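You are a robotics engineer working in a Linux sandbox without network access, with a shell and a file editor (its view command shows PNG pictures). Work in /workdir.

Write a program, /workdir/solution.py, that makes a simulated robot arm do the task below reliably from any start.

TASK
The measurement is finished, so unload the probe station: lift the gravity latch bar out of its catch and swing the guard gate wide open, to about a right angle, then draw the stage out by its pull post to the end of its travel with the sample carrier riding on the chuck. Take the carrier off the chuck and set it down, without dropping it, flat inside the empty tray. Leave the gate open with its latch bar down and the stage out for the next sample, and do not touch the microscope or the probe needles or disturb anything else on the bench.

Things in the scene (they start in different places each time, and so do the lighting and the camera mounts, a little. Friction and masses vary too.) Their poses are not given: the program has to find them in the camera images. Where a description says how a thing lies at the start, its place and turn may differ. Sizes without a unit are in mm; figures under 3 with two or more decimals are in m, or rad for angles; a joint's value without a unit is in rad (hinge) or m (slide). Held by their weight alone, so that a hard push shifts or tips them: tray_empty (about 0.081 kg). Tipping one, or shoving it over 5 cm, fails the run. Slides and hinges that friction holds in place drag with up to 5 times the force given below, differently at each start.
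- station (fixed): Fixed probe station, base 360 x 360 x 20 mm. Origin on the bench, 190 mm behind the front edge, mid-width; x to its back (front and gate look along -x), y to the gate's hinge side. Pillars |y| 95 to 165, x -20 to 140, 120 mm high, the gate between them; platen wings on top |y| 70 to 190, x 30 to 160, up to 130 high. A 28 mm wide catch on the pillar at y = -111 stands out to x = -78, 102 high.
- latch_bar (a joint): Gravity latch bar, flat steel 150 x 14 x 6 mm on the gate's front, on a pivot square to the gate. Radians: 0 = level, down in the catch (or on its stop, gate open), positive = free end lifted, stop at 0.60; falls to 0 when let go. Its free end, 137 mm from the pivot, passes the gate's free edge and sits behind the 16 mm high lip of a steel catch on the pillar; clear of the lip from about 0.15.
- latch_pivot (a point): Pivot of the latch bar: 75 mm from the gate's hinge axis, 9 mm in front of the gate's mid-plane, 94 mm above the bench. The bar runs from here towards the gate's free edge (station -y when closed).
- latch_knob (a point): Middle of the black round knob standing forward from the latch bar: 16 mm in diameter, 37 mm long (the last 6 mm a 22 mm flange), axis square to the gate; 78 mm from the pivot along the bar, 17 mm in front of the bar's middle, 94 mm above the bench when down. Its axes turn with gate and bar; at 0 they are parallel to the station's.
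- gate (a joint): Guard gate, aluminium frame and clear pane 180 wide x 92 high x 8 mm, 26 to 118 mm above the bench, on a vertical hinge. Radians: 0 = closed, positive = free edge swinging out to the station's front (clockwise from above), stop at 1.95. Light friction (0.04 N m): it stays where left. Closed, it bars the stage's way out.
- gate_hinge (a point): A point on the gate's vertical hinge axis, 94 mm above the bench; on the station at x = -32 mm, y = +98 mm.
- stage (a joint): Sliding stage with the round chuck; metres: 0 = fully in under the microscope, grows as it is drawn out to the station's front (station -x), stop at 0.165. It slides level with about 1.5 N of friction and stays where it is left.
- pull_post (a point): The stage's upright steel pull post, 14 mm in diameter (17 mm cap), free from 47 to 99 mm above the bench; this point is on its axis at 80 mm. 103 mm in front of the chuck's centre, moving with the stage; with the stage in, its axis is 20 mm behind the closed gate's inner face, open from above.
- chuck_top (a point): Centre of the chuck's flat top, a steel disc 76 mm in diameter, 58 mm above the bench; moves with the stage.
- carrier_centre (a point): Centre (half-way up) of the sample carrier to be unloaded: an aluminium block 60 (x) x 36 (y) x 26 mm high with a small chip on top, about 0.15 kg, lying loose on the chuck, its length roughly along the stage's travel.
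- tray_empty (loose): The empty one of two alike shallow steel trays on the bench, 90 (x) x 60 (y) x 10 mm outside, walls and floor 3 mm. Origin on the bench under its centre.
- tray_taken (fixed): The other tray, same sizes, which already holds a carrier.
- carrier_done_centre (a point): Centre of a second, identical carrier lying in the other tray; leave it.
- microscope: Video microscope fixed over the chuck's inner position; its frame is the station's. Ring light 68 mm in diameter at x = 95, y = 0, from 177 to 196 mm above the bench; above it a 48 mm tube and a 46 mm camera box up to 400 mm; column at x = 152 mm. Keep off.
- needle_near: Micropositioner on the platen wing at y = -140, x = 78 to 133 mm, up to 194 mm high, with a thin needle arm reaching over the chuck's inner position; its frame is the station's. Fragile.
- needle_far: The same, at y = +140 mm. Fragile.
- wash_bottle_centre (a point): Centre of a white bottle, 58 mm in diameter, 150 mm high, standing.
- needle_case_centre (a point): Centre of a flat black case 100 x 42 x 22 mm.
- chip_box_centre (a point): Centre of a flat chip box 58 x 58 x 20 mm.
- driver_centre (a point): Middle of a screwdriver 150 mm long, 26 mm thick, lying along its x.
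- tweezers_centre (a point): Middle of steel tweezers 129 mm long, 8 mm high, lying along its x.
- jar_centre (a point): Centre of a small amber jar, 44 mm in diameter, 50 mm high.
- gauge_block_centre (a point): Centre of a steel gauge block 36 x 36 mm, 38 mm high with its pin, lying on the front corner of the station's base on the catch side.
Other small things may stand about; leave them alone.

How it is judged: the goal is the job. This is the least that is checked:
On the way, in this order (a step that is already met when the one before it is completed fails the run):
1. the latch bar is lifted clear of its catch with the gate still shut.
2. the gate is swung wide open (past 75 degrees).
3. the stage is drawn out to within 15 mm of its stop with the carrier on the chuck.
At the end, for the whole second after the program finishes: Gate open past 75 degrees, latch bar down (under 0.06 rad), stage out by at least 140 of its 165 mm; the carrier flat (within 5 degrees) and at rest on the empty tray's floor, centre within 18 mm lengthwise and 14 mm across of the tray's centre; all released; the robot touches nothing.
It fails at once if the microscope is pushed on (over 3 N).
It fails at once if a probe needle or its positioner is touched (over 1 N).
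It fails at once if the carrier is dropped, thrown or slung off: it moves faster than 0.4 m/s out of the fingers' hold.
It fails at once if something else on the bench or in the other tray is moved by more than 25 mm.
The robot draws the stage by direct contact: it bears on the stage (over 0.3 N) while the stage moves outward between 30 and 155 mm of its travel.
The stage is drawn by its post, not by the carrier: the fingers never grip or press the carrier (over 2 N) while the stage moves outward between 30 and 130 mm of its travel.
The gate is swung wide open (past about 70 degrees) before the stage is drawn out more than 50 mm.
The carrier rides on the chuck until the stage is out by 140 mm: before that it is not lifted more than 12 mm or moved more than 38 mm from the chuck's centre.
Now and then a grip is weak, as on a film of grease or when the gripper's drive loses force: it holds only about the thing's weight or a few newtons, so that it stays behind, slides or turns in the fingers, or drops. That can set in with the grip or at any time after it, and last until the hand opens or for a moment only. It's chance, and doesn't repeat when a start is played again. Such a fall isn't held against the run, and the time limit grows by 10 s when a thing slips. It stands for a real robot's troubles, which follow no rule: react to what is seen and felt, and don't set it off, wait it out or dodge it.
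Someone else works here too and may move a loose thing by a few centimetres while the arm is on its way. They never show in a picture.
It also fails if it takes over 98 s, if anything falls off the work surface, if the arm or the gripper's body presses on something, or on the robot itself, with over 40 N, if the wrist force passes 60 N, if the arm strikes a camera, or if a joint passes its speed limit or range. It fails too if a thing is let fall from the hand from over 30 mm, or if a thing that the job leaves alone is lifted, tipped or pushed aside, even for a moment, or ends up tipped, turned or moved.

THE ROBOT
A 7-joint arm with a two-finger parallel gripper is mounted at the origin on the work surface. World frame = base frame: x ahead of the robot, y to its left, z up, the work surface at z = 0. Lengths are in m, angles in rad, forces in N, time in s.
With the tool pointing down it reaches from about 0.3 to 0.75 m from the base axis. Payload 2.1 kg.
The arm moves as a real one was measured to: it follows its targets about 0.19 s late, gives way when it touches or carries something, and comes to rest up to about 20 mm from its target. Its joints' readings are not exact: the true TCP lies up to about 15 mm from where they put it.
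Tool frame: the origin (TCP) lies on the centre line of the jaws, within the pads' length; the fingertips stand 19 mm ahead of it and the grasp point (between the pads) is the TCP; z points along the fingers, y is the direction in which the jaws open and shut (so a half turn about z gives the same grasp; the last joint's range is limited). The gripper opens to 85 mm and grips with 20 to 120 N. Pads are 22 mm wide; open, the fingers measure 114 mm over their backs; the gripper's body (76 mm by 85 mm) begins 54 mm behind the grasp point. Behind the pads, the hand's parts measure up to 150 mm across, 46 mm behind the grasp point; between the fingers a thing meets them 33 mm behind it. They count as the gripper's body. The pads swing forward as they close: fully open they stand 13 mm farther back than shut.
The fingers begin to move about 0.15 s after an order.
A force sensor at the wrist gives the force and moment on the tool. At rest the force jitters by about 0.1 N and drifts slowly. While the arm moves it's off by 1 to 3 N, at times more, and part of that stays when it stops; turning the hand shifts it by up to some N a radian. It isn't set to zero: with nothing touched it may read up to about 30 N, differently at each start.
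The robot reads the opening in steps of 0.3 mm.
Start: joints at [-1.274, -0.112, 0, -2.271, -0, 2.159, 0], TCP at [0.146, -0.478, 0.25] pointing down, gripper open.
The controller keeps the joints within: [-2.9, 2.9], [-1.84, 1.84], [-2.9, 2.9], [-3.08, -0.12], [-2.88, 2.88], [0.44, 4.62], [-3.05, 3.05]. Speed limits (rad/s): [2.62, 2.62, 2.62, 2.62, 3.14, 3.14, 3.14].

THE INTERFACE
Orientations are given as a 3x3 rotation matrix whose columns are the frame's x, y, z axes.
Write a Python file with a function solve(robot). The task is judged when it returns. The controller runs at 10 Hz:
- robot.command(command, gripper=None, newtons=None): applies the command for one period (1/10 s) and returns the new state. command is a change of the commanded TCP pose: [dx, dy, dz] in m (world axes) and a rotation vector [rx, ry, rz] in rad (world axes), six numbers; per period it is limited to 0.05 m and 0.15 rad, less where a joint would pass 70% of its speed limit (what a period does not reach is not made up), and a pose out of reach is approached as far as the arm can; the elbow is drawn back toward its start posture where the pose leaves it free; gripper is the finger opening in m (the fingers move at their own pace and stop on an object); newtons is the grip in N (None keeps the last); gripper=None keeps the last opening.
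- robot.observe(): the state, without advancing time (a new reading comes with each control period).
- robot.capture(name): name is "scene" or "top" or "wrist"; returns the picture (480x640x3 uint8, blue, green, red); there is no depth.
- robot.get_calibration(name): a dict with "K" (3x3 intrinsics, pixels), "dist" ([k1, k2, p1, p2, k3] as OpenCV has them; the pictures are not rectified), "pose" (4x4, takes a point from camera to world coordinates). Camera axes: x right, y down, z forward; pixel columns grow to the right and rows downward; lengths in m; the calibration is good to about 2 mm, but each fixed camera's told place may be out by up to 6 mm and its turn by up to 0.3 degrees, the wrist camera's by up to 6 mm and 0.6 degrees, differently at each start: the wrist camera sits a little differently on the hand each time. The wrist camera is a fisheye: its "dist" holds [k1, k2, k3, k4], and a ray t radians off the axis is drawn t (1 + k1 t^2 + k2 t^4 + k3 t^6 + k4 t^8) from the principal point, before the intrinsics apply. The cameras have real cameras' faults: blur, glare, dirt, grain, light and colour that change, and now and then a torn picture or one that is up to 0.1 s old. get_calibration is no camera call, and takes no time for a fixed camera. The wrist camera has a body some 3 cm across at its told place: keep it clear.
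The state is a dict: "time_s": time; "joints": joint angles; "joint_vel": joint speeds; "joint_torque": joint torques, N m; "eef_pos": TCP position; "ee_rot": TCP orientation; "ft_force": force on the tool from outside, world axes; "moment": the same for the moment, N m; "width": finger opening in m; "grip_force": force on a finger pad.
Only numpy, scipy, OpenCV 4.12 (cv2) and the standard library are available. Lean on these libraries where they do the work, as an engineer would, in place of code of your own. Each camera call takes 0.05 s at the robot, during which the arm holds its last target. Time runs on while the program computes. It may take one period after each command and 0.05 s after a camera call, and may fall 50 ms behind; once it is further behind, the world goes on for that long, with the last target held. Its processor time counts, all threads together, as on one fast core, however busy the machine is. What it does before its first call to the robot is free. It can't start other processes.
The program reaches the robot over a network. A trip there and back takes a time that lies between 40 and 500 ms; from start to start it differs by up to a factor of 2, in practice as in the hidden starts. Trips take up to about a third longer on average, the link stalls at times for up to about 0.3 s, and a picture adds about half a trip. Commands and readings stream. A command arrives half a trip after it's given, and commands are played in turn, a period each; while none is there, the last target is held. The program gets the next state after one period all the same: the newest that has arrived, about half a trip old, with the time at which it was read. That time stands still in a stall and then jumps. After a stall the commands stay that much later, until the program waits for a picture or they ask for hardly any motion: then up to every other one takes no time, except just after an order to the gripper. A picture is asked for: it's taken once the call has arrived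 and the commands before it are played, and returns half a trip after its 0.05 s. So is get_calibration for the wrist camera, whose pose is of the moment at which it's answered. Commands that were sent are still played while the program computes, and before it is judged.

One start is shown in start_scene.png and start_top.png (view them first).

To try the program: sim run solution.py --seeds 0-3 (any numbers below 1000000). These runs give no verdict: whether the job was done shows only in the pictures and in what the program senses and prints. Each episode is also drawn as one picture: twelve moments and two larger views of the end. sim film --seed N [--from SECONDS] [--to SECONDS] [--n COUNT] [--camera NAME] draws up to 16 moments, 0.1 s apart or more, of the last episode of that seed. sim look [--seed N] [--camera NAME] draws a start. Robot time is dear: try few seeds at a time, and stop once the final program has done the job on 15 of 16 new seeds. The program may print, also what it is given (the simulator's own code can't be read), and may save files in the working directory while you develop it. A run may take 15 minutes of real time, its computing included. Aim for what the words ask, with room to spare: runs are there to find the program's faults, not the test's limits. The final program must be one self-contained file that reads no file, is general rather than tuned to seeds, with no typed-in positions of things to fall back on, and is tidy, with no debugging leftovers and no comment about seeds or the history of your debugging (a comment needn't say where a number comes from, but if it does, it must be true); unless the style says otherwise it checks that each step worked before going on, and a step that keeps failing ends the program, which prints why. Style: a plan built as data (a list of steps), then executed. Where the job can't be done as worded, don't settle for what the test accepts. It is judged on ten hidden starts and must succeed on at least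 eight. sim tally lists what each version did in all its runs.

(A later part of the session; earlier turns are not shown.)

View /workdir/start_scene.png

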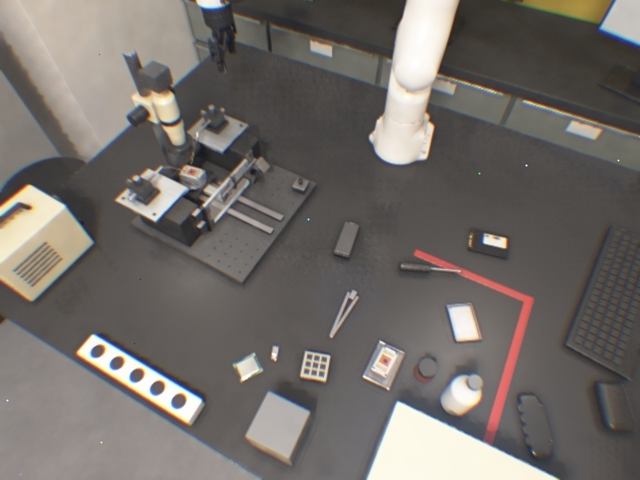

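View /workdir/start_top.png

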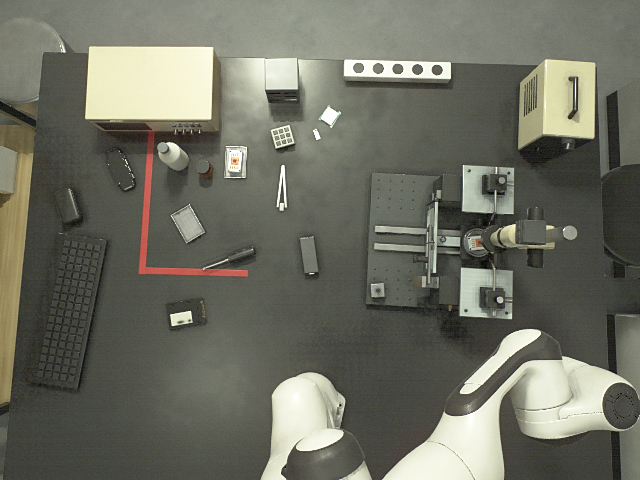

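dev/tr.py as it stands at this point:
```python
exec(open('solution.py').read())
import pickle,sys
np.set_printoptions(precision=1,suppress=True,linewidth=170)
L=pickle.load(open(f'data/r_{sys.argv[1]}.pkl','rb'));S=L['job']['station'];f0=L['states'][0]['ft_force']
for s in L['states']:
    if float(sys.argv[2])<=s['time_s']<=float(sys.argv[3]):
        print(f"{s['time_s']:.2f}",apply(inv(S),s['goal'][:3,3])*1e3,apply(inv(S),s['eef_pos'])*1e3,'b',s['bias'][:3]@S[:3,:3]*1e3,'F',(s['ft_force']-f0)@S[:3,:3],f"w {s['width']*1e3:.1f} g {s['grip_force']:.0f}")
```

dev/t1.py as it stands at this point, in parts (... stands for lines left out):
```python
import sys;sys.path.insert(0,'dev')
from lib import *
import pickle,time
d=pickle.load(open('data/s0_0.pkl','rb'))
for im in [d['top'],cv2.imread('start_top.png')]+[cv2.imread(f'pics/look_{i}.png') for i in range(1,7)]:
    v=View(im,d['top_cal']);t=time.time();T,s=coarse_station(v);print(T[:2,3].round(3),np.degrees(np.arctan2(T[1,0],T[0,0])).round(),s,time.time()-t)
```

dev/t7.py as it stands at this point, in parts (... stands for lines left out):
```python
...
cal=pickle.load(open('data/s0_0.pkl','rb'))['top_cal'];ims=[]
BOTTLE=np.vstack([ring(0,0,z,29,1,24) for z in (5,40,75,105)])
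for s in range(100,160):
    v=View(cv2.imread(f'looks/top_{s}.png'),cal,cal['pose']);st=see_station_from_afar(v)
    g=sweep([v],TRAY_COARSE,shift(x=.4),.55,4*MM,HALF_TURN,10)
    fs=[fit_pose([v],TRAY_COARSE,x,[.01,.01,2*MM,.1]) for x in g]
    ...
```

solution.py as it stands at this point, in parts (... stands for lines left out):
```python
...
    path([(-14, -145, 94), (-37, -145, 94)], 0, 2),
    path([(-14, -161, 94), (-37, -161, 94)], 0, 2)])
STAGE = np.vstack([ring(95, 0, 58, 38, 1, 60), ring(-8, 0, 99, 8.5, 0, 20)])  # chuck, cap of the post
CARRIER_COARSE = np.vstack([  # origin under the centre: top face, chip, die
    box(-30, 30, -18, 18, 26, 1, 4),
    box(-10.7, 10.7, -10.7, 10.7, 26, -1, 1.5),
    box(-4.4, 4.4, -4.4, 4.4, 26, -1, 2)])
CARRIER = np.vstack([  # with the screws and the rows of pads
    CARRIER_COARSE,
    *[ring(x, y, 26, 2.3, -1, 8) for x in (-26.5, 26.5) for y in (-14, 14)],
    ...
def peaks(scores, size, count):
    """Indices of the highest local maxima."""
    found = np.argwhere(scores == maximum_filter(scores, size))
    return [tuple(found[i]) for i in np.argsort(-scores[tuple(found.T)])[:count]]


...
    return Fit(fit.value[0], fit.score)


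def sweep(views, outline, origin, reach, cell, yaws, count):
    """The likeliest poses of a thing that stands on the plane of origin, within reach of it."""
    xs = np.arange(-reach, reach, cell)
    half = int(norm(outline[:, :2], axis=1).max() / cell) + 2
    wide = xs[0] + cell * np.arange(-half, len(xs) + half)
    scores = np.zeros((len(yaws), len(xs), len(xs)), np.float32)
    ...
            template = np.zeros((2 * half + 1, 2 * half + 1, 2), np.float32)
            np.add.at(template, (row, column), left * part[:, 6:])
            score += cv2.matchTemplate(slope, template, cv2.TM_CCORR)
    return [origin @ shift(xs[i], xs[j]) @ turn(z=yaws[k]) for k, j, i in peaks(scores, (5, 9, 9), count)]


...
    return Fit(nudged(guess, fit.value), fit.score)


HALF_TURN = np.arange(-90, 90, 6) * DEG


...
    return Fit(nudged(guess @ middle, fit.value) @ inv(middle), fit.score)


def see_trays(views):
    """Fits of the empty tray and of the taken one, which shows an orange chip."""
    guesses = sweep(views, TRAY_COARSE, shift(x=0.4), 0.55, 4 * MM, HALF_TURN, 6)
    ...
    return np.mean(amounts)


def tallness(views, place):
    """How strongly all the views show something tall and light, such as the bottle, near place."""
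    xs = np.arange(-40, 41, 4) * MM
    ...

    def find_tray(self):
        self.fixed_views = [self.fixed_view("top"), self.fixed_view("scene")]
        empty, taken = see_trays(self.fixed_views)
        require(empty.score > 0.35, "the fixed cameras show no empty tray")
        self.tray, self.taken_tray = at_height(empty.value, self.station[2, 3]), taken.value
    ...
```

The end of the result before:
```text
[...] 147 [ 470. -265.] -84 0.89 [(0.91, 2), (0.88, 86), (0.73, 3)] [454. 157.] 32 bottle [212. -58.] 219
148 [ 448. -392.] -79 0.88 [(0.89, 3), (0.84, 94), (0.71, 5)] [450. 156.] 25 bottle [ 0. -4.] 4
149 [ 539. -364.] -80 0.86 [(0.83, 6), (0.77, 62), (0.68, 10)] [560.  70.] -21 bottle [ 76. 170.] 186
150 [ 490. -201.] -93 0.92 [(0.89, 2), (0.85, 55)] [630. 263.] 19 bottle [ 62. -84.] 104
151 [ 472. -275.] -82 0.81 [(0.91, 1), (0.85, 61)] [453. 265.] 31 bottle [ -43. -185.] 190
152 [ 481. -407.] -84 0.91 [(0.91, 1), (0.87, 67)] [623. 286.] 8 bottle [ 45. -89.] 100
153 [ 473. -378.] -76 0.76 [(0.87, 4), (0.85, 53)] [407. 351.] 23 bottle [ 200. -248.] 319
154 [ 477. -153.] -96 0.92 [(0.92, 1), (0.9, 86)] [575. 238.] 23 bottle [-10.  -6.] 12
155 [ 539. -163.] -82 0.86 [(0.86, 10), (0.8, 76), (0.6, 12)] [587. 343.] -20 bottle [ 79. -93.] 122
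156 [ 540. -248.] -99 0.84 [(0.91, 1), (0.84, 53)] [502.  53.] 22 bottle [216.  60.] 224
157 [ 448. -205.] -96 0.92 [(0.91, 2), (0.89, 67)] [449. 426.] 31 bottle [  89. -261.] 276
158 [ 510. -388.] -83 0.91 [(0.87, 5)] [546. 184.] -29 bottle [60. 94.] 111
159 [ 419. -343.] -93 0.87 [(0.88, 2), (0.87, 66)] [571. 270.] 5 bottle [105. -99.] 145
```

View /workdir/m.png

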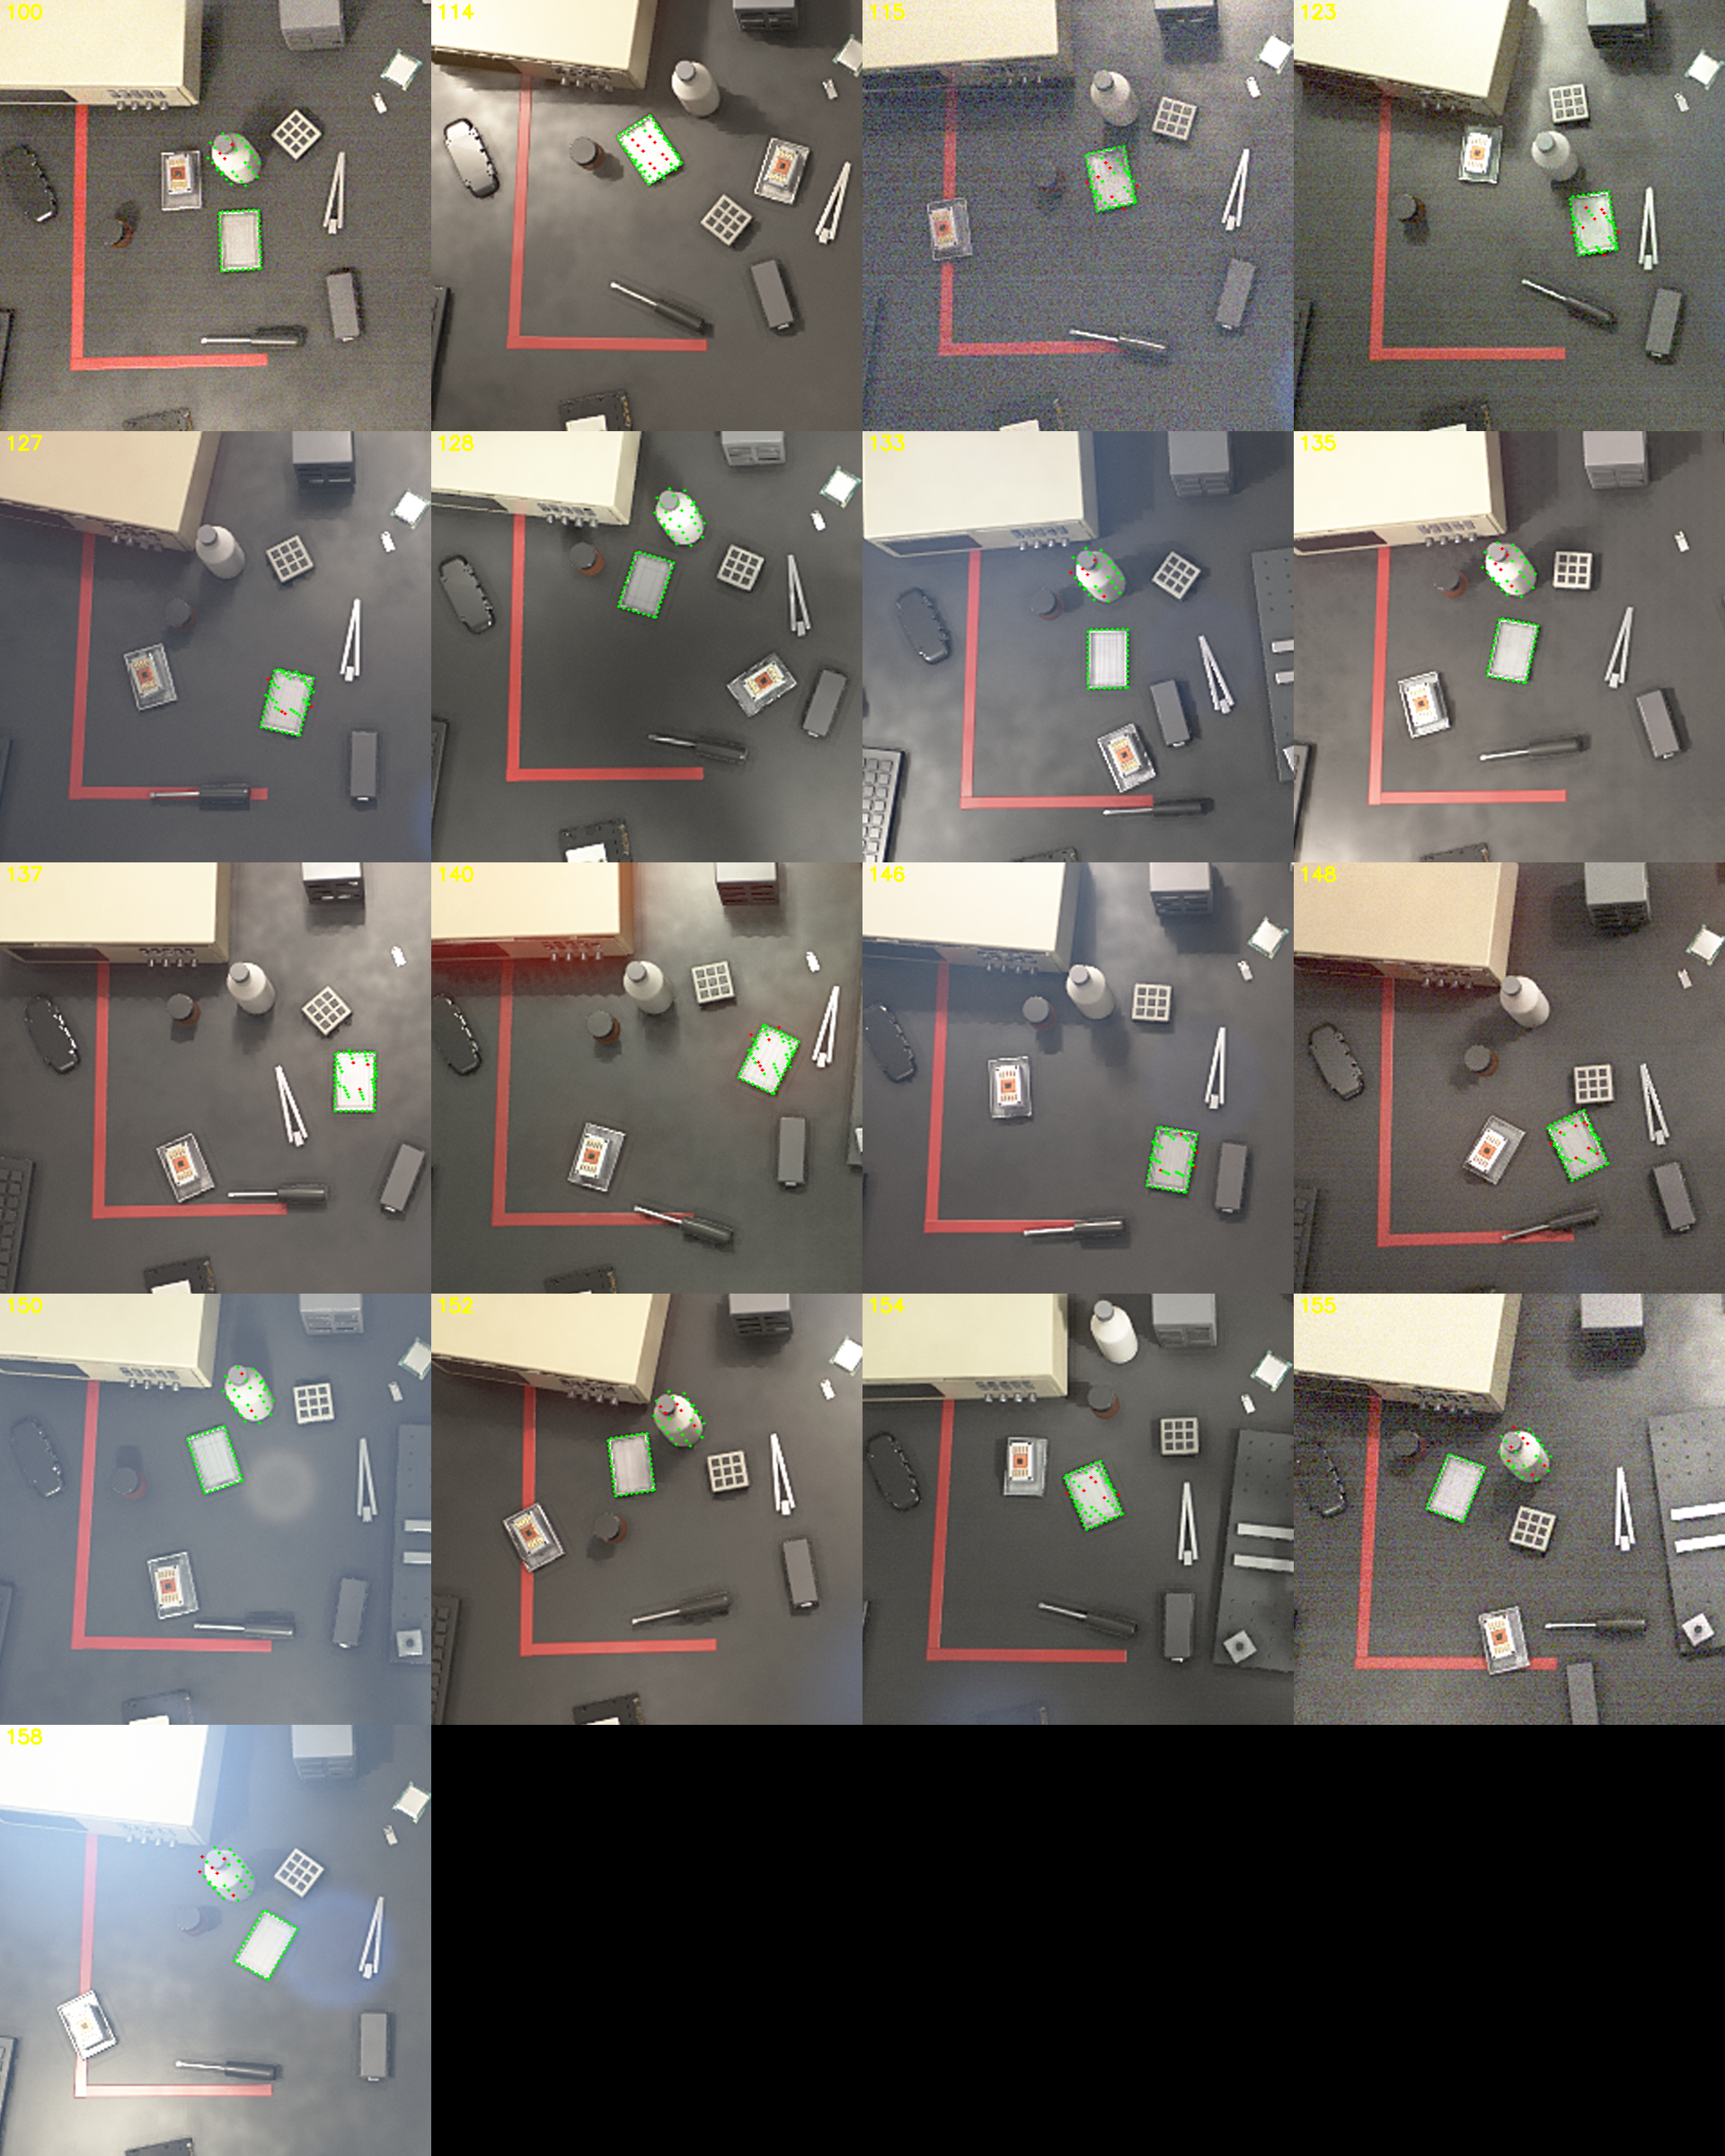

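```bash
cd /workdir; cat > dev/p2.py <<'E'
s=open('solution.py').read()
def r(a,b):
    global s
    assert s.count(a)==1,(s.count(a),a);s=s.replace(a,b)
r('''def sweep(views, outline, origin, reach, cell, yaws, count):
    """The likeliest poses of a thing that stands on the plane of origin, within reach of it."""
    xs = np.arange(-reach, reach, cell)
''','''def sweep(views, outline, origin, reach, cell, yaws, count, allowed=None):
    """The likeliest poses of a thing that stands on the plane of origin, within reach of it.

    allowed(points) can rule out places.
    """
    xs = np.arange(-reach, reach, cell)
''')
r('''    return [origin @ shift(xs[i], xs[j])''','''    if allowed:
        X, Y = np.meshgrid(xs, xs)
        scores *= allowed(apply(origin, np.dstack([X, Y, np.zeros_like(X)])))
    return [origin @ shift(xs[i], xs[j])''')
r('''    return [tuple(found[i]) for i in np.argsort(-scores[tuple(found.T)])[:count]]''','''    return [tuple(found[i]) for i in np.argsort(-scores[tuple(found.T)])[:count]]''')
a=s.index('def see_trays');b=s.index('def tallness')
s=s[:a]+'''def see_trays(views, station):
    """Fits of the empty tray and of the taken one, within the arm's reach and off the station."""
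    def allowed(points):
        return ((np.abs(norm(points, axis=-1) - 0.55) < 0.25)
                & (np.abs(apply(inv(station), points)).max(-1) > 0.2))

    trays = []
    for guess in sweep(views, TRAY_COARSE, shift(x=0.4), 0.55, 4 * MM, HALF_TURN, 6, allowed):
        if any(norm((guess - tray.value)[:2, 3]) < 0.06 for tray, _ in trays):
            continue
        fits = [locate_pose(view, TRAY_COARSE, guess, 8 * MM) for view in views]
        fullness = max(locate_pose(view, CHIP, fit.value, 0.016).score for view, fit in zip(views, fits))
        trays.append((Fit(best(fits).value, np.mean([fit.score for fit in fits])), fullness))
    return (best(Fit(tray.value, tray.score - fullness / 2) for tray, fullness in trays),
            best(Fit(tray.value, tray.score + fullness) for tray, fullness in trays))


'''+s[b:]
r('''HALF_TURN =''','''def locate_pose(view, outline, guess, reach):
    fit = locate([view], lambda d: placed(nudged(guess, d), outline), [reach, reach, MM, 0.05],
                 [reach, reach], (9, 9))
    return Fit(nudged(guess, fit.value), fit.score)


HALF_TURN =''')
r('''CARRIER_COARSE = np.vstack([  # origin under the centre: top face, chip, die
    box(-30, 30, -18, 18, 26, 1, 4),
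    box(-10.7, 10.7, -10.7, 10.7, 26, -1, 1.5),
    box(-4.4, 4.4, -4.4, 4.4, 26, -1, 2)])
''','''CHIP = np.vstack([box(-10.7, 10.7, -10.7, 10.7, 26, -1, 1.5), box(-4.4, 4.4, -4.4, 4.4, 26, -1, 2)])
CARRIER_COARSE = np.vstack([box(-30, 30, -18, 18, 26, 1, 4), CHIP])  # origin under the centre
''')
r("see_trays(self.fixed_views)","see_trays(self.fixed_views, self.station)")
open('solution.py','w').write(s)
E
python3 dev/p2.py
cat > dev/t8.py <<'E'
src=open('solution.py').read().replace("    return (best(Fit(tray.value, tray.score - ","    print([(round(float(t.score),2),round(float(f),2)) for t,f in trays],end=' ')\n    return (best(Fit(tray.value, tray.score - ")
exec(src)
import pickle,time,glob
np.set_printoptions(precision=0,suppress=True,linewidth=170)
cal=pickle.load(open('data/s0_0.pkl','rb'))['top_cal']
for s in range(100,160):
    v=View(cv2.imread(f'looks/top_{s}.png'),cal,cal['pose']);st=see_station_from_afar(v);print(s,end=' ')
    e,t=see_trays([v],st.value);print(e.value[:2,3]*1e3)
for f in sorted(glob.glob('data/r_*')):
    L=pickle.load(open(f,'rb'))
    for name,t,a,r in L['calls']:
        if name=='see_trays':
            t=time.time();e,k=see_trays([View(*x[1:]) for x in a[0]],L['job']['station']);print(f,e.value[:2,3]*1e3,k.value[:2,3]*1e3,round(time.time()-t,2))
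E
python3 dev/t8.py; python3 dev/tr.py 2 22 34 | cut -c1-110
```

```text
100 [(0.87, 0.28), (0.79, 0.74), (0.43, 0.35), (0.46, 0.05), (0.45, 0.31)] [515. 223.]
101 [(0.9, 0.29), (0.85, 0.79), (0.56, 0.28), (0.59, 0.34), (0.57, 0.36)] [495. 227.]
102 [(0.89, 0.3), (0.84, 0.79), (0.48, 0.37), (0.51, 0.24), (0.52, 0.38)] [473. 135.]
103 [(0.89, 0.24), (0.87, 0.83), (0.54, 0.48), (0.54, 0.36)] [428. 384.]
104 [(0.86, 0.15), (0.88, 0.83), (0.56, 0.27), (0.55, 0.23), (0.53, 0.19)] [535. 374.]
105 [(0.91, 0.22), (0.91, 0.78), (0.54, 0.57), (0.46, 0.05)] [594. 276.]
106 [(0.87, 0.4), (0.88, 0.81), (0.54, -0.02), (0.6, 0.14), (0.54, 0.21), (0.57, 0.2)] [430. 313.]
107 [(0.91, 0.29), (0.91, 0.82), (0.52, 0.22), (0.5, 0.41)] [539.  94.]
108 [(0.91, 0.22), (0.9, 0.83), (0.54, 0.59), (0.59, 0.34)] [592. 344.]
109 [(0.89, 0.25), (0.86, 0.79), (0.51, 0.22), (0.52, 0.25), (0.57, 0.4)] [503. 403.]
110 [(0.91, 0.29), (0.86, 0.77), (0.51, 0.44), (0.52, 0.22), (0.53, 0.35)] [505. 121.]
111 [(0.88, 0.29), (0.86, 0.78), (0.47, 0.27), (0.59, 0.32), (0.56, 0.38), (0.53, 0.4)] [480. 336.]
112 [(0.88, 0.22), (0.85, 0.79), (0.63, 0.27), (0.49, 0.15)] [518. 311.]
113 [(0.9, 0.25), (0.87, 0.82), (0.52, 0.36), (0.52, 0.26), (0.53, 0.39)] [516. 300.]
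114 [(0.92, 0.25), (0.88, 0.8), (0.46, 0.17), (0.51, 0.52), (0.51, -0.02)] [655. 258.]
115 [(0.81, 0.23), (0.65, 0.65), (0.54, 0.27), (0.43, 0.52)] [610. 212.]
116 [(0.9, 0.31), (0.85, 0.67), (0.57, 0.29), (0.46, 0.33), (0.36, 0.39), (0.41, -0.03)] [455. 282.]
117 [(0.86, 0.37), (0.84, 0.74), (0.52, 0.45), (0.56, 0.34), (0.44, 0.31)] [594. 359.]
118 [(0.86, 0.29), (0.78, 0.66), (0.54, 0.35), (0.54, 0.28), (0.47, -0.03)] [567. 234.]
119 [(0.92, 0.31), (0.9, 0.8), (0.58, 0.24), (0.41, 0.4)] [516.  46.]
120 [(0.79, 0.22), (0.74, 0.71), (0.48, 0.23), (0.51, 0.32)] [380. 211.]
121 [(0.83, 0.25), (0.84, 0.77), (0.58, 0.54), (0.55, 0.38)] [490. 383.]
122 [(0.88, 0.16), (0.86, 0.82), (0.58, 0.35), (0.5, 0.38), (0.48, 0.02), (0.42, 0.23)] [536. 419.]
123 [(0.85, 0.22), (0.78, 0.71), (0.65, 0.32), (0.46, 0.49)] [541. 133.]
124 [(0.9, 0.27), (0.87, 0.81), (0.76, 0.26), (0.51, 0.42), (0.48, 0.25)] [581. 316.]
125 [(0.92, 0.26), (0.83, 0.72), (0.52, 0.43), (0.48, 0.01), (0.58, 0.33)] [480. 266.]
126 [(0.93, 0.29), (0.91, 0.79), (0.61, 0.39), (0.5, 0.15), (0.44, 0.59)] [472. 265.]
127 [(0.92, 0.25), (0.86, 0.77), (0.53, 0.54), (0.55, 0.37), (0.47, 0.29)] [468. 151.]
128 [(0.89, 0.25), (0.86, 0.83), (0.54, 0.32), (0.57, 0.38), (0.52, 0.17)] [650. 264.]
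129 [(0.87, 0.24), (0.85, 0.78), (0.56, 0.23), (0.6, 0.39)] [518. 306.]
130 [(0.93, 0.28), (0.9, 0.78), (0.56, 0.57), (0.58, 0.48), (0.49, -0.02), (0.53, 0.46)] [555. 325.]
131 [(0.91, 0.29), (0.86, 0.78), (0.57, 0.38), (0.53, 0.2), (0.56, 0.25)] [467.  92.]
132 [(0.93, 0.37), (0.64, 0.48), (0.6, 0.57)] [470. 173.]
133 [(0.91, 0.3), (0.88, 0.78), (0.54, -0.0), (0.55, 0.5)] [535. 215.]
134 [(0.74, 0.22), (0.61, 0.62), (0.46, 0.29), (0.44, 0.23)] [384. 263.]
135 [(0.91, 0.38), (0.87, 0.82), (0.62, 0.47), (0.58, -0.02)] [548. 255.]
136 [(0.93, 0.28), (0.9, 0.83), (0.6, 0.37), (0.51, 0.19)] [548. 195.]
137 [(0.93, 0.32), (0.88, 0.79), (0.45, 0.62), (0.55, 0.37)] [546.  49.]
138 [(0.9, 0.3), (0.85, 0.74), (0.62, 0.33), (0.5, 0.18)] [478. 401.]
139 [(0.88, 0.26), (0.83, 0.82), (0.58, 0.12), (0.57, 0.39), (0.51, 0.62)] [447. 259.]
140 [(0.93, 0.39), (0.89, 0.82), (0.63, 0.35), (0.45, 0.28), (0.54, 0.6)] [581.  76.]
141 [(0.92, 0.34), (0.87, 0.82), (0.57, 0.53), (0.53, 0.02)] [508. 389.]
142 [(0.93, 0.27), (0.87, 0.79), (0.63, 0.55), (0.4, 0.28)] [458. 228.]
143 [(0.89, 0.36), (0.84, 0.78), (0.47, 0.3), (0.54, 0.36)] [494. 155.]
144 [(0.85, 0.22), (0.65, 0.79), (0.6, 0.29), (0.54, 0.33), (0.44, 0.3)] [454. 236.]
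145 [(0.91, 0.35), (0.87, 0.78), (0.55, 0.41), (0.55, 0.38)] [572.  55.]
146 [(0.91, 0.29), (0.85, 0.81), (0.47, 0.13), (0.49, 0.48), (0.54, 0.43)] [428. 117.]
147 [(0.91, 0.36), (0.88, 0.82), (0.49, 0.36), (0.53, 0.23), (0.56, 0.39)] [454. 157.]
148 [(0.89, 0.26), (0.84, 0.81), (0.58, 0.37), (0.48, 0.45), (0.48, 0.19)] [450. 156.]
149 [(0.83, 0.21), (0.77, 0.71), (0.56, 0.34), (0.46, 0.34), (0.47, 0.29)] [560.  70.]
150 [(0.89, 0.22), (0.85, 0.8), (0.59, 0.33), (0.55, 0.29)] [630. 263.]
151 [(0.91, 0.28), (0.85, 0.8), (0.5, 0.03), (0.51, 0.04), (0.41, 0.27)] [453. 264.]
152 [(0.91, 0.25), (0.87, 0.81), (0.6, 0.38), (0.51, 0.57)] [623. 286.]
153 [(0.87, 0.3), (0.85, 0.77), (0.52, 0.29), (0.53, 0.38)] [407. 351.]
154 [(0.92, 0.3), (0.9, 0.8), (0.62, 0.23), (0.46, 0.29)] [575. 238.]
155 [(0.85, 0.25), (0.8, 0.76), (0.45, 0.45), (0.42, 0.27), (0.54, 0.32)] [587. 343.]
156 [(0.91, 0.29), (0.84, 0.77), (0.49, 0.37), (0.58, 0.19), (0.54, 0.37)] [502.  53.]
157 [(0.91, 0.35), (0.89, 0.81), (0.59, 0.5), (0.53, 0.41), (0.43, 0.4)] [449. 426.]
158 [(0.87, 0.28), (0.78, 0.62), (0.5, -0.01), (0.49, 0.46)] [546. 184.]
159 [(0.88, 0.28), (0.87, 0.79), (0.58, 0.54), (0.59, 0.38)] [571. 270.]
[(0.9, 0.17), (0.84, 0.84), (0.45, 0.52), (0.42, 0.44)] data/r_0.pkl [440. 380.] [520. 262.] 0.76
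[(0.89, 0.37), (0.88, 0.82), (0.43, 0.58), (0.5, 0.35)] data/r_1.pkl [590. 124.] [534. 261.] 0.74
[(0.9, 0.27), (0.74, 0.78), (0.6, 0.35)] data/r_2.pkl [565. 245.] [415. 433.] 0.63
[(0.89, 0.43), (0.83, 0.8), (0.52, 0.38)] data/r_3.pkl [573. 358.] [607. 245.] 0.62
[(0.91, 0.36), (0.55, 0.43), (0.6, 0.78), (0.5, 0.41)] data/r_4.pkl [463. 220.] [382. 345.] 0.69
22.03 [-187.6  144.4  119.5] [-188.4  143.7   90.7] b [0.6 0.3 1.7] F [ 0.1  0.1 -0.1] w 42.0 g 0
22.13 [-187.6  144.5  130.6] [-188.4  143.7   90.8] b [0.7 0.4 2.2] F [ 0.2  0.  -0.2] w 42.0 g 0
22.23 [-187.6  144.7  141.8] [-188.2  144.5   91.6] b [0.9 0.4 2.6] F [ 0.2 -0.2 -0.5] w 42.0 g 0
22.33 [-187.6  144.8  152.1] [-187.7  146.4   95.2] b [1.  0.3 3.2] F [-0.6 -0.8 -0.7] w 42.0 g 0
22.43 [-187.6  144.9  160.6] [-187.3  147.8  102.8] b [ 1.  -0.1  4.3] F [ 0.2 -0.4 -0.9] w 42.0 g 0
22.53 [-187.6  145.   166.3] [-186.9  148.9  114.1] b [ 0.9 -0.8  5.6] F [ 0.5  0.5 -0.4] w 42.0 g 0
22.62 [-187.6  145.   168.4] [-186.7  149.6  126.1] b [ 0.8 -1.7  6.7] F [ 0.2  0.2 -0.3] w 42.0 g 0
22.74 [-187.6  145.   168.4] [-186.4  149.9  141.3] b [ 0.8 -1.7  6.7] F [-0.2  1.1 -0.1] w 42.0 g 0
22.83 [-187.   144.3  168.6] [-186.4  149.7  151.7] b [ 0.5 -2.8  6.8] F [ 0.5 -0.1 -0.2] w 42.0 g 0
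22.93 [-185.2  142.4  169.1] [-186.5  149.1  160.5] b [ 0.3 -3.8  6.9] F [0.4 0.4 0.5] w 42.0 g 0
23.03 [-182.5  139.3  169.9] [-186.6  148.3  165.8] b [ 0.1 -4.6  6.9] F [0.4 0.4 0.4] w 42.0 g 0
23.12 [-178.8  135.1  170.9] [-186.6  147.9  167.6] b [-0.1 -5.3  7. ] F [0.1 0.1 0.1] w 52.7 g 0
23.23 [-174.2  130.   172.2] [-186.3  146.9  167.4] b [-0.3 -5.8  7.2] F [-0.4  0.4 -0.1] w 68.4 g 0
23.33 [-169.   124.   173.7] [-185.4  145.2  167. ] b [-0.5 -6.2  7.4] F [ 0.6  0.6 -0.3] w 81.7 g 0
23.43 [-163.   117.4  175.4] [-183.6  142.9  166.8] b [-0.9 -6.4  7.7] F [-0.2  0.6 -0.6] w 85.0 g 0
23.52 [-156.6  110.1  177.2] [-180.8  140.   167.4] b [-1.2 -6.5  8.2] F [-0.5  0.3 -0.6] w 85.0 g 0
23.63 [-149.7  102.3  179.2] [-175.7  135.7  168.9] b [-1.5 -6.7  8.7] F [-0.1  0.5  0. ] w 85.0 g 0
23.73 [-142.4   94.2  181.3] [-169.8  131.   171.1] b [-2.1 -6.8  9.1] F [-0.   0.4 -0.1] w 85.0 g 0
23.83 [-134.9   85.7  183.4] [-163.2  125.5  173.4] b [-2.9 -7.1  9.3] F [-0.8  0.8 -0.2] w 85.0 g 0
23.93 [-127.3   77.1  185.6] [-156.4  119.   175.7] b [-4.  -7.5  9.4] F [-0.4  0.9  0.3] w 85.0 g 0
24.03 [-119.6   68.5  187.7] [-149.5  111.9  178.1] b [-5.1 -8.1  9.4] F [-0.5  1.3 -0.3] w 85.0 g 0
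24.12 [-112.    59.9  189.9] [-143.1  104.9  180.4] b [-6.2 -8.7  9.3] F [-0.6  0.2 -0.4] w 85.0 g 0
24.24 [-104.5   51.4  192. ] [-135.1   95.   183.5] b [-7.4 -9.4  9.1] F [-0.5  0.7 -0.3] w 85.0 g 0
24.33 [-97.3  43.3 194.1] [-129.2   86.2  186.1] b [ -8.5 -10.    8.8] F [-0.6  0.5 -1.2] w 85.0 g 0
24.43 [-90.4  35.5 196.1] [-123.1   75.8  189.2] b [ -9.4 -10.4   8.3] F [ 0.8 -0.6  0.2] w 85.0 g 0
24.53 [-83.9  28.2 197.9] [-116.9   65.5  192.4] b [ -9.8 -10.6   7.7] F [ 0.1 -0.1 -0. ] w 85.0 g 0
24.63 [-78.   21.6 199.6] [-110.6   56.4  195.2] b [ -9.9 -10.5   6.9] F [ 0.3  0.2 -0. ] w 85.0 g 0
24.73 [-72.7  15.6 201.1] [-104.6   47.8  197.3] b [ -9.8 -10.2   6. ] F [ 0.7  0.2 -0.1] w 85.0 g 0
24.84 [-68.2  10.5 202.4] [-98.5  39.1 199. ] b [-9.5 -9.8  5. ] F [-0.1  0.6 -1. ] w 85.0 g 0
24.93 [-64.5   6.3 203.4] [-94.   32.9 200.1] b [-8.9 -9.4  4.1] F [ 0.1  0.5 -0.1] w 85.0 g 0
25.03 [-61.7   3.2 204.2] [-88.5  25.6 201.2] b [-8.1 -8.9  3.3] F [-0.4  0.8  0.3] w 85.0 g 0
25.13 [-60.    1.3 204.7] [-83.8  19.4 201.9] b [-7.2 -8.4  2.7] F [-0.4  0.4 -0.6] w 85.0 g 0
25.23 [-59.4   0.6 204.9] [-79.3  13.8 202.3] b [-6.  -7.9  2.2] F [-0.5  0.4 -0.6] w 85.0 g 0
25.34 [-59.4   0.6 204.9] [-75.    8.5 202.6] b [-6.  -7.9  2.2] F [-0.1 -0.2  0. ] w 85.0 g 0
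25.43 [-59.4   0.6 204.9] [-71.9   4.9 202.6] b [-6.  -7.9  2.2] F [-0.2 -0.1  0.1] w 85.0 g 0
25.53 [-59.4   0.6 204.9] [-69.3   1.8 202.6] b [-6.  -7.9  2.2] F [ 0.1  0.  -0.4] w 85.0 g 0
25.63 [-59.4   0.6 204.9] [-67.5  -0.1 202.4] b [-6.  -7.9  2.2] F [ 0.3  0.1 -0.1] w 85.0 g 0
25.73 [-59.4   0.6 204.9] [-66.6  -1.1 202.2] b [-6.  -7.9  2.2] F [-0.1 -0.2 -0. ] w 85.0 g 0
25.83 [-59.4   0.6 204.9] [-66.1  -1.4 202.1] b [-6.  -7.9  2.2] F [-0.1  0.2 -0. ] w 85.0 g 0
25.93 [-59.4   0.6 204.9] [-65.7  -1.7 202. ] b [-6.  -7.9  2.2] F [ 0.   0.2 -0.1] w 85.0 g 0
26.03 [-59.4   0.6 204.9] [-65.2  -1.9 202. ] b [-6.  -7.9  2.2] F [-0.  -0.  -0.3] w 85.0 g 0
26.13 [-59.4   0.6 204.9] [-64.9  -2.1 202. ] b [-6.  -7.9  2.2] F [-0.4  0.2 -0.2] w 85.0 g 0
26.23 [-59.4   0.6 204.9] [-64.9  -2.1 201.9] b [-6.  -7.9  2.2] F [-0.4  0.2 -0.3] w 85.0 g 0
26.34 [-59.4   0.6 204.9] [-64.9  -2.1 201.9] b [-6.  -7.9  2.2] F [-0.2  0.2 -0.5] w 85.0 g 0
26.43 [-59.4   0.6 204.9] [-64.9  -2.1 201.9] b [-6.  -7.9  2.2] F [-0.1  0.1 -0.3] w 85.0 g 0
26.53 [-59.4   0.6 204.9] [-64.8  -2.1 201.8] b [-6.  -7.9  2.2] F [-0.3  0.3 -0.4] w 85.0 g 0
26.63 [-59.4   0.6 204.9] [-64.8  -2.1 201.8] b [-6.  -7.9  2.2] F [-0.3  0.2 -0.4] w 85.0 g 0
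26.73 [-59.4   0.6 204.9] [-64.7  -2.2 201.8] b [-6.  -7.9  2.2] F [-0.1  0.1 -0.4] w 85.0 g 0
26.83 [-59.4   0.6 204.9] [-64.6  -2.2 201.8] b [-6.  -7.9  2.2] F [-0.3  0.1 -0.4] w 85.0 g 0
26.93 [-59.4   0.6 204.9] [-64.5  -2.3 201.8] b [-6.  -7.9  2.2] F [-0.   0.2 -0.4] w 85.0 g 0
27.02 [-59.4   0.6 204.9] [-64.5  -2.3 201.8] b [-6.  -7.9  2.2] F [-0.1  0.2 -0.5] w 85.0 g 0
27.13 [-59.4   0.6 204.9] [-64.4  -2.3 201.8] b [-6.  -7.9  2.2] F [-0.   0.1 -0.3] w 85.0 g 0
27.23 [-59.4   0.6 204.9] [-64.3  -2.4 201.8] b [-6.  -7.9  2.2] F [ 0.   0.2 -0.3] w 85.0 g 0
27.96 [-59.4   0.6 204.9] [-64.1  -2.5 201.8] b [-6.  -7.9  2.2] F [ 0.2  0.  -0.3] w 85.0 g 0
28.06 [-59.4   0.6 204.9] [-64.1  -2.5 201.8] b [-6.  -7.9  2.2] F [ 0.   0.  -0.5] w 85.0 g 0
28.17 [-56.4   0.6 201.1] [-64.   -2.5 201.8] b [-5.1 -7.3  2.8] F [ 0.1  0.  -0.4] w 85.0 g 0
28.27 [-48.6   0.6 191.3] [-63.9  -2.4 201.8] b [-4.2 -6.7  3.5] F [ 0.1 -0.  -0.4] w 74.0 g 0
28.37 [-37.9   0.5 178. ] [-62.5  -2.1 201.4] b [-3.3 -6.1  4.1] F [-0.5  0.1  0.3] w 61.0 g 0
28.48 [-26.3   0.5 163.5] [-56.5  -2.9 199. ] b [-2.5 -5.5  4.6] F [-0.7  0.   0.5] w 44.7 g 0
28.57 [-15.7   0.4 150.2] [-47.8  -4.5 193.3] b [-2.2 -4.8  4.7] F [-0.5  0.2  0.3] w 42.0 g 0
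28.67 [ -7.9   0.4 140.4] [-35.8  -6.3 182.5] b [-2.4 -3.8  4.3] F [ 0.5 -0.3 -0.2] w 42.0 g 0
28.77 [ -4.9   0.4 136.6] [-24.2  -7.5 168.4] b [-3.  -2.5  3.6] F [0.1 0.2 0.8] w 42.0 g 0
28.86 [ -4.9   0.4 136.6] [-15.9  -7.7 154.9] b [-3.6 -0.9  2.9] F [ 0.3 -0.3 -0.9] w 42.0 g 0
28.97 [ -4.9   0.4 136.6] [-11.1  -7.3 141.9] b [-4.   0.7  2.4] F [ 0.7  0.2 -1.8] w 42.0 g 0
29.06 [ -4.9   0.4 136.6] [-11.1  -7.  135.4] b [-3.8  2.3  2.7] F [ 0.2  0.2 -1.2] w 42.0 g 0
29.18 [ -4.9   0.4 136.6] [-12.6  -5.8 133.7] b [-3.   3.8  3.5] F [-0.2 -0.2 -0.9] w 42.0 g 0
29.27 [ -4.9   0.4 136.6] [-13.   -3.7 135.1] b [-1.9  5.   4.7] F [ 0.1 -0.1  0.1] w 42.0 g 0
29.37 [ -4.9   0.4 136.6] [-12.7  -1.3 137. ] b [-0.3  5.8  5. ] F [0.1 0.1 0.1] w 42.0 g 0
29.46 [ -4.9   0.4 136.6] [-11.9   0.2 138.6] b [1.3 6.2 4.9] F [-0.3  0.1  0. ] w 42.0 g 0
29.57 [ -4.9   0.4 136.6] [-10.5   1.3 140.1] b [2.7 6.2 4.5] F [-0.4  0.3 -0.1] w 42.0 g 0
29.67 [ -4.9   0.4 136.6] [ -8.9   1.7 140.7] b [3.8 6.  3.8] F [-0.2  0.4 -0.2] w 42.0 g 0
29.77 [ -4.9   0.4 136.6] [ -7.4   1.7 140.6] b [4.6 5.8 3. ] F [-0.2  0.2 -0.4] w 42.0 g 0
29.87 [ -4.9   0.4 136.6] [ -6.1   1.6 139.9] b [5.1 5.5 2.2] F [-0.2  0.1 -0. ] w 42.0 g 0
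29.97 [ -4.9   0.4 136.6] [ -5.2   1.4 139.1] b [5.4 5.2 1.5] F [0.1 0.1 0.3] w 42.0 g 0
30.07 [ -4.9   0.4 136.6] [ -4.5   1.2 138.1] b [5.4 5.  1.1] F [-0.   0.   0.1] w 42.0 g 0
30.17 [ -4.9   0.4 135.6] [ -4.    1.  137.3] b [5.3 4.9 0.8] F [0.1 0.2 0.2] w 42.0 g 0
30.27 [ -4.9   0.3 132.7] [ -3.8   0.8 136.6] b [5.1 4.7 0.6] F [ 0.   0.  -0.1] w 42.0 g 0
30.37 [ -4.9   0.3 128.4] [ -3.7   0.6 135.8] b [4.9 4.6 0.6] F [ 0.1  0.2 -0.1] w 42.0 g 0
30.47 [ -4.9   0.2 123.1] [ -3.9   0.2 134.6] b [4.7 4.6 0.6] F [ 0.6  0.2 -0.2] w 42.0 g 0
30.57 [ -4.9   0.1 117.2] [ -4.1  -0.4 132.2] b [4.5 4.6 0.6] F [ 0.2  0.1 -0.1] w 42.0 g 0
30.66 [ -4.9   0.1 111.1] [ -4.2  -0.5 129. ] b [4.3 4.8 0.6] F [0.4 0.1 0.5] w 42.0 g 0
30.77 [ -4.9  -0.  105.2] [ -4.1  -0.2 123.7] b [4.2 4.9 0.6] F [ 0.3 -0.1  0.4] w 42.0 g 0
30.87 [-4.9 -0.1 99.8] [ -3.9   0.3 117.7] b [4.  5.  0.6] F [-0.2  0.4  0.1] w 42.0 g 0
30.97 [-5.  -0.1 95.6] [ -3.6   0.8 111.3] b [3.8 5.  0.6] F [-0.1 -0.   0.2] w 42.0 g 0
31.07 [-5.  -0.2 92.7] [ -3.4   1.2 104.6] b [3.6 4.8 0.5] F [ 0.2  0.8 -0.1] w 42.0 g 0
31.17 [-5.  -0.2 91.6] [-3.3  1.5 99.9] b [3.3 4.6 0.5] F [ 0.4 -0.1 -0.2] w 42.0 g 0
31.27 [-5.  -0.2 91.6] [-3.2  1.9 95.8] b [2.9 4.3 0.5] F [-0.2 -0.1 -0.4] w 42.0 g 0
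31.37 [-5.  -0.2 91.6] [-3.1  2.2 93. ] b [2.6 3.9 0.5] F [-0.1  0.1 -0.8] w 42.0 g 0
31.47 [-5.  -0.2 91.6] [-2.9  2.5 91.5] b [2.2 3.4 0.5] F [-0.2  0.1 -0.5] w 42.0 g 0
31.57 [-5.  -0.2 91.6] [-2.8  2.7 91.3] b [1.8 2.8 0.6] F [-0.1  0.1 -0.1] w 42.0 g 0
31.67 [-5.  -0.2 91.6] [-2.6  3.  91.5] b [1.3 2.3 0.6] F [-0.   0.1 -0.1] w 42.0 g 0
31.76 [-5.  -0.2 91.6] [-2.5  3.1 91.6] b [0.9 1.6 0.7] F [ 0.2 -0.  -0.1] w 42.0 g 0
31.87 [-5.  -0.2 91.6] [-2.5  3.  91.4] b [0.4 1.  0.7] F [ 0.1 -0.  -0.1] w 42.0 g 0
31.97 [-5.  -0.2 91.6] [-2.6  2.7 91. ] b [-0.1  0.3  0.7] F [-0.   0.2 -0.3] w 42.0 g 0
32.07 [-5.  -0.2 91.6] [-2.9  2.3 90.5] b [-0.6 -0.3  0.8] F [-0.2  0.3 -0.3] w 42.0 g 0
32.17 [-5.  -0.2 91.6] [-3.1  1.9 90. ] b [-1.  -0.8  1. ] F [-0.   0.1 -0.2] w 42.0 g 0
32.27 [-5.  -0.2 91.6] [-3.3  1.4 89.6] b [-1.4 -1.2  1.4] F [-0.1  0.1 -0.2] w 42.0 g 0
32.36 [-5.  -0.2 91.6] [-3.5  1.1 89.2] b [-1.7 -1.5  1.8] F [ 0.1 -0.2 -0.4] w 42.0 g 0
32.46 [-5.  -0.2 91.6] [-3.6  0.8 88.9] b [-2.  -1.8  2.3] F [ 0.1 -0.3 -0.3] w 42.0 g 0
32.56 [-5.  -0.2 91.6] [-3.7  0.6 88.7] b [-2.3 -2.   2.8] F [ 0.2 -0.1 -0.3] w 42.0 g 0
32.67 [-5.  -0.2 91.6] [-3.8  0.5 88.6] b [-2.5 -2.1  3.4] F [ 0.2 -0.2 -0.2] w 42.0 g 0
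32.77 [-5.  -0.2 91.6] [-3.8  0.4 88.6] b [-2.8 -2.3  4. ] F [ 0.1 -0.1 -0.1] w 42.0 g 0
32.87 [-5.  -0.2 91.6] [-3.7  0.4 88.6] b [-3.  -2.4  4.6] F [ 0.3 -0.3 -0.2] w 42.0 g 0
32.97 [-5.  -0.2 91.6] [-3.7  0.4 88.6] b [-3.3 -2.5  5.2] F [ 0.2 -0.  -0.2] w 42.0 g 0
33.06 [-5.  -0.2 91.6] [-3.7  0.4 88.6] b [-3.5 -2.6  5.8] F [ 0.1 -0.  -0.2] w 42.0 g 0
33.17 [-5.  -0.2 91.6] [-3.7  0.5 88.9] b [-3.8 -2.8  6.4] F [ 0.  -0.1 -0.2] w 42.0 g 0
33.26 [-5.  -0.2 91.6] [-3.6  0.7 89.3] b [-3.8 -2.8  6.4] F [ 0.1  0.1 -0.2] w 42.0 g 0
33.37 [-5.  -0.2 91.6] [-3.5  0.8 90. ] b [-3.8 -2.8  6.4] F [ 0.2  0.1 -0.2] w 42.0 g 0
33.47 [-5.  -0.2 91.6] [-3.6  0.8 90.7] b [-3.8 -2.8  6.4] F [ 0.4 -0.1 -0.3] w 39.7 g 0
33.57 [-5.  -0.2 91.6] [-3.6  0.7 91. ] b [-3.8 -2.8  6.4] F [ 0.3  0.2 -0.3] w 24.9 g 0
33.67 [-5.  -0.2 91.6] [-3.9  2.4 91.5] b [-3.8 -2.8  6.4] F [3.3 0.  1.2] w 12.1 g 64
33.77 [-5.  -0.2 91.6] [-3.8  2.3 91.6] b [-3.8 -2.8  6.4] F [ 1.1  2.6 -2. ] w 12.1 g 64
33.87 [-5.  -0.2 91.6] [-3.8  2.3 91.6] b [-3.8 -2.8  6.4] F [ 1.3  2.6 -2.9] w 12.1 g 64
33.97 [-5.5 -0.2 91.6] [-3.8  2.3 91.6] b [-3.8 -2.8  6.4] F [ 1.2  2.7 -2.8] w 12.1 g 64
```

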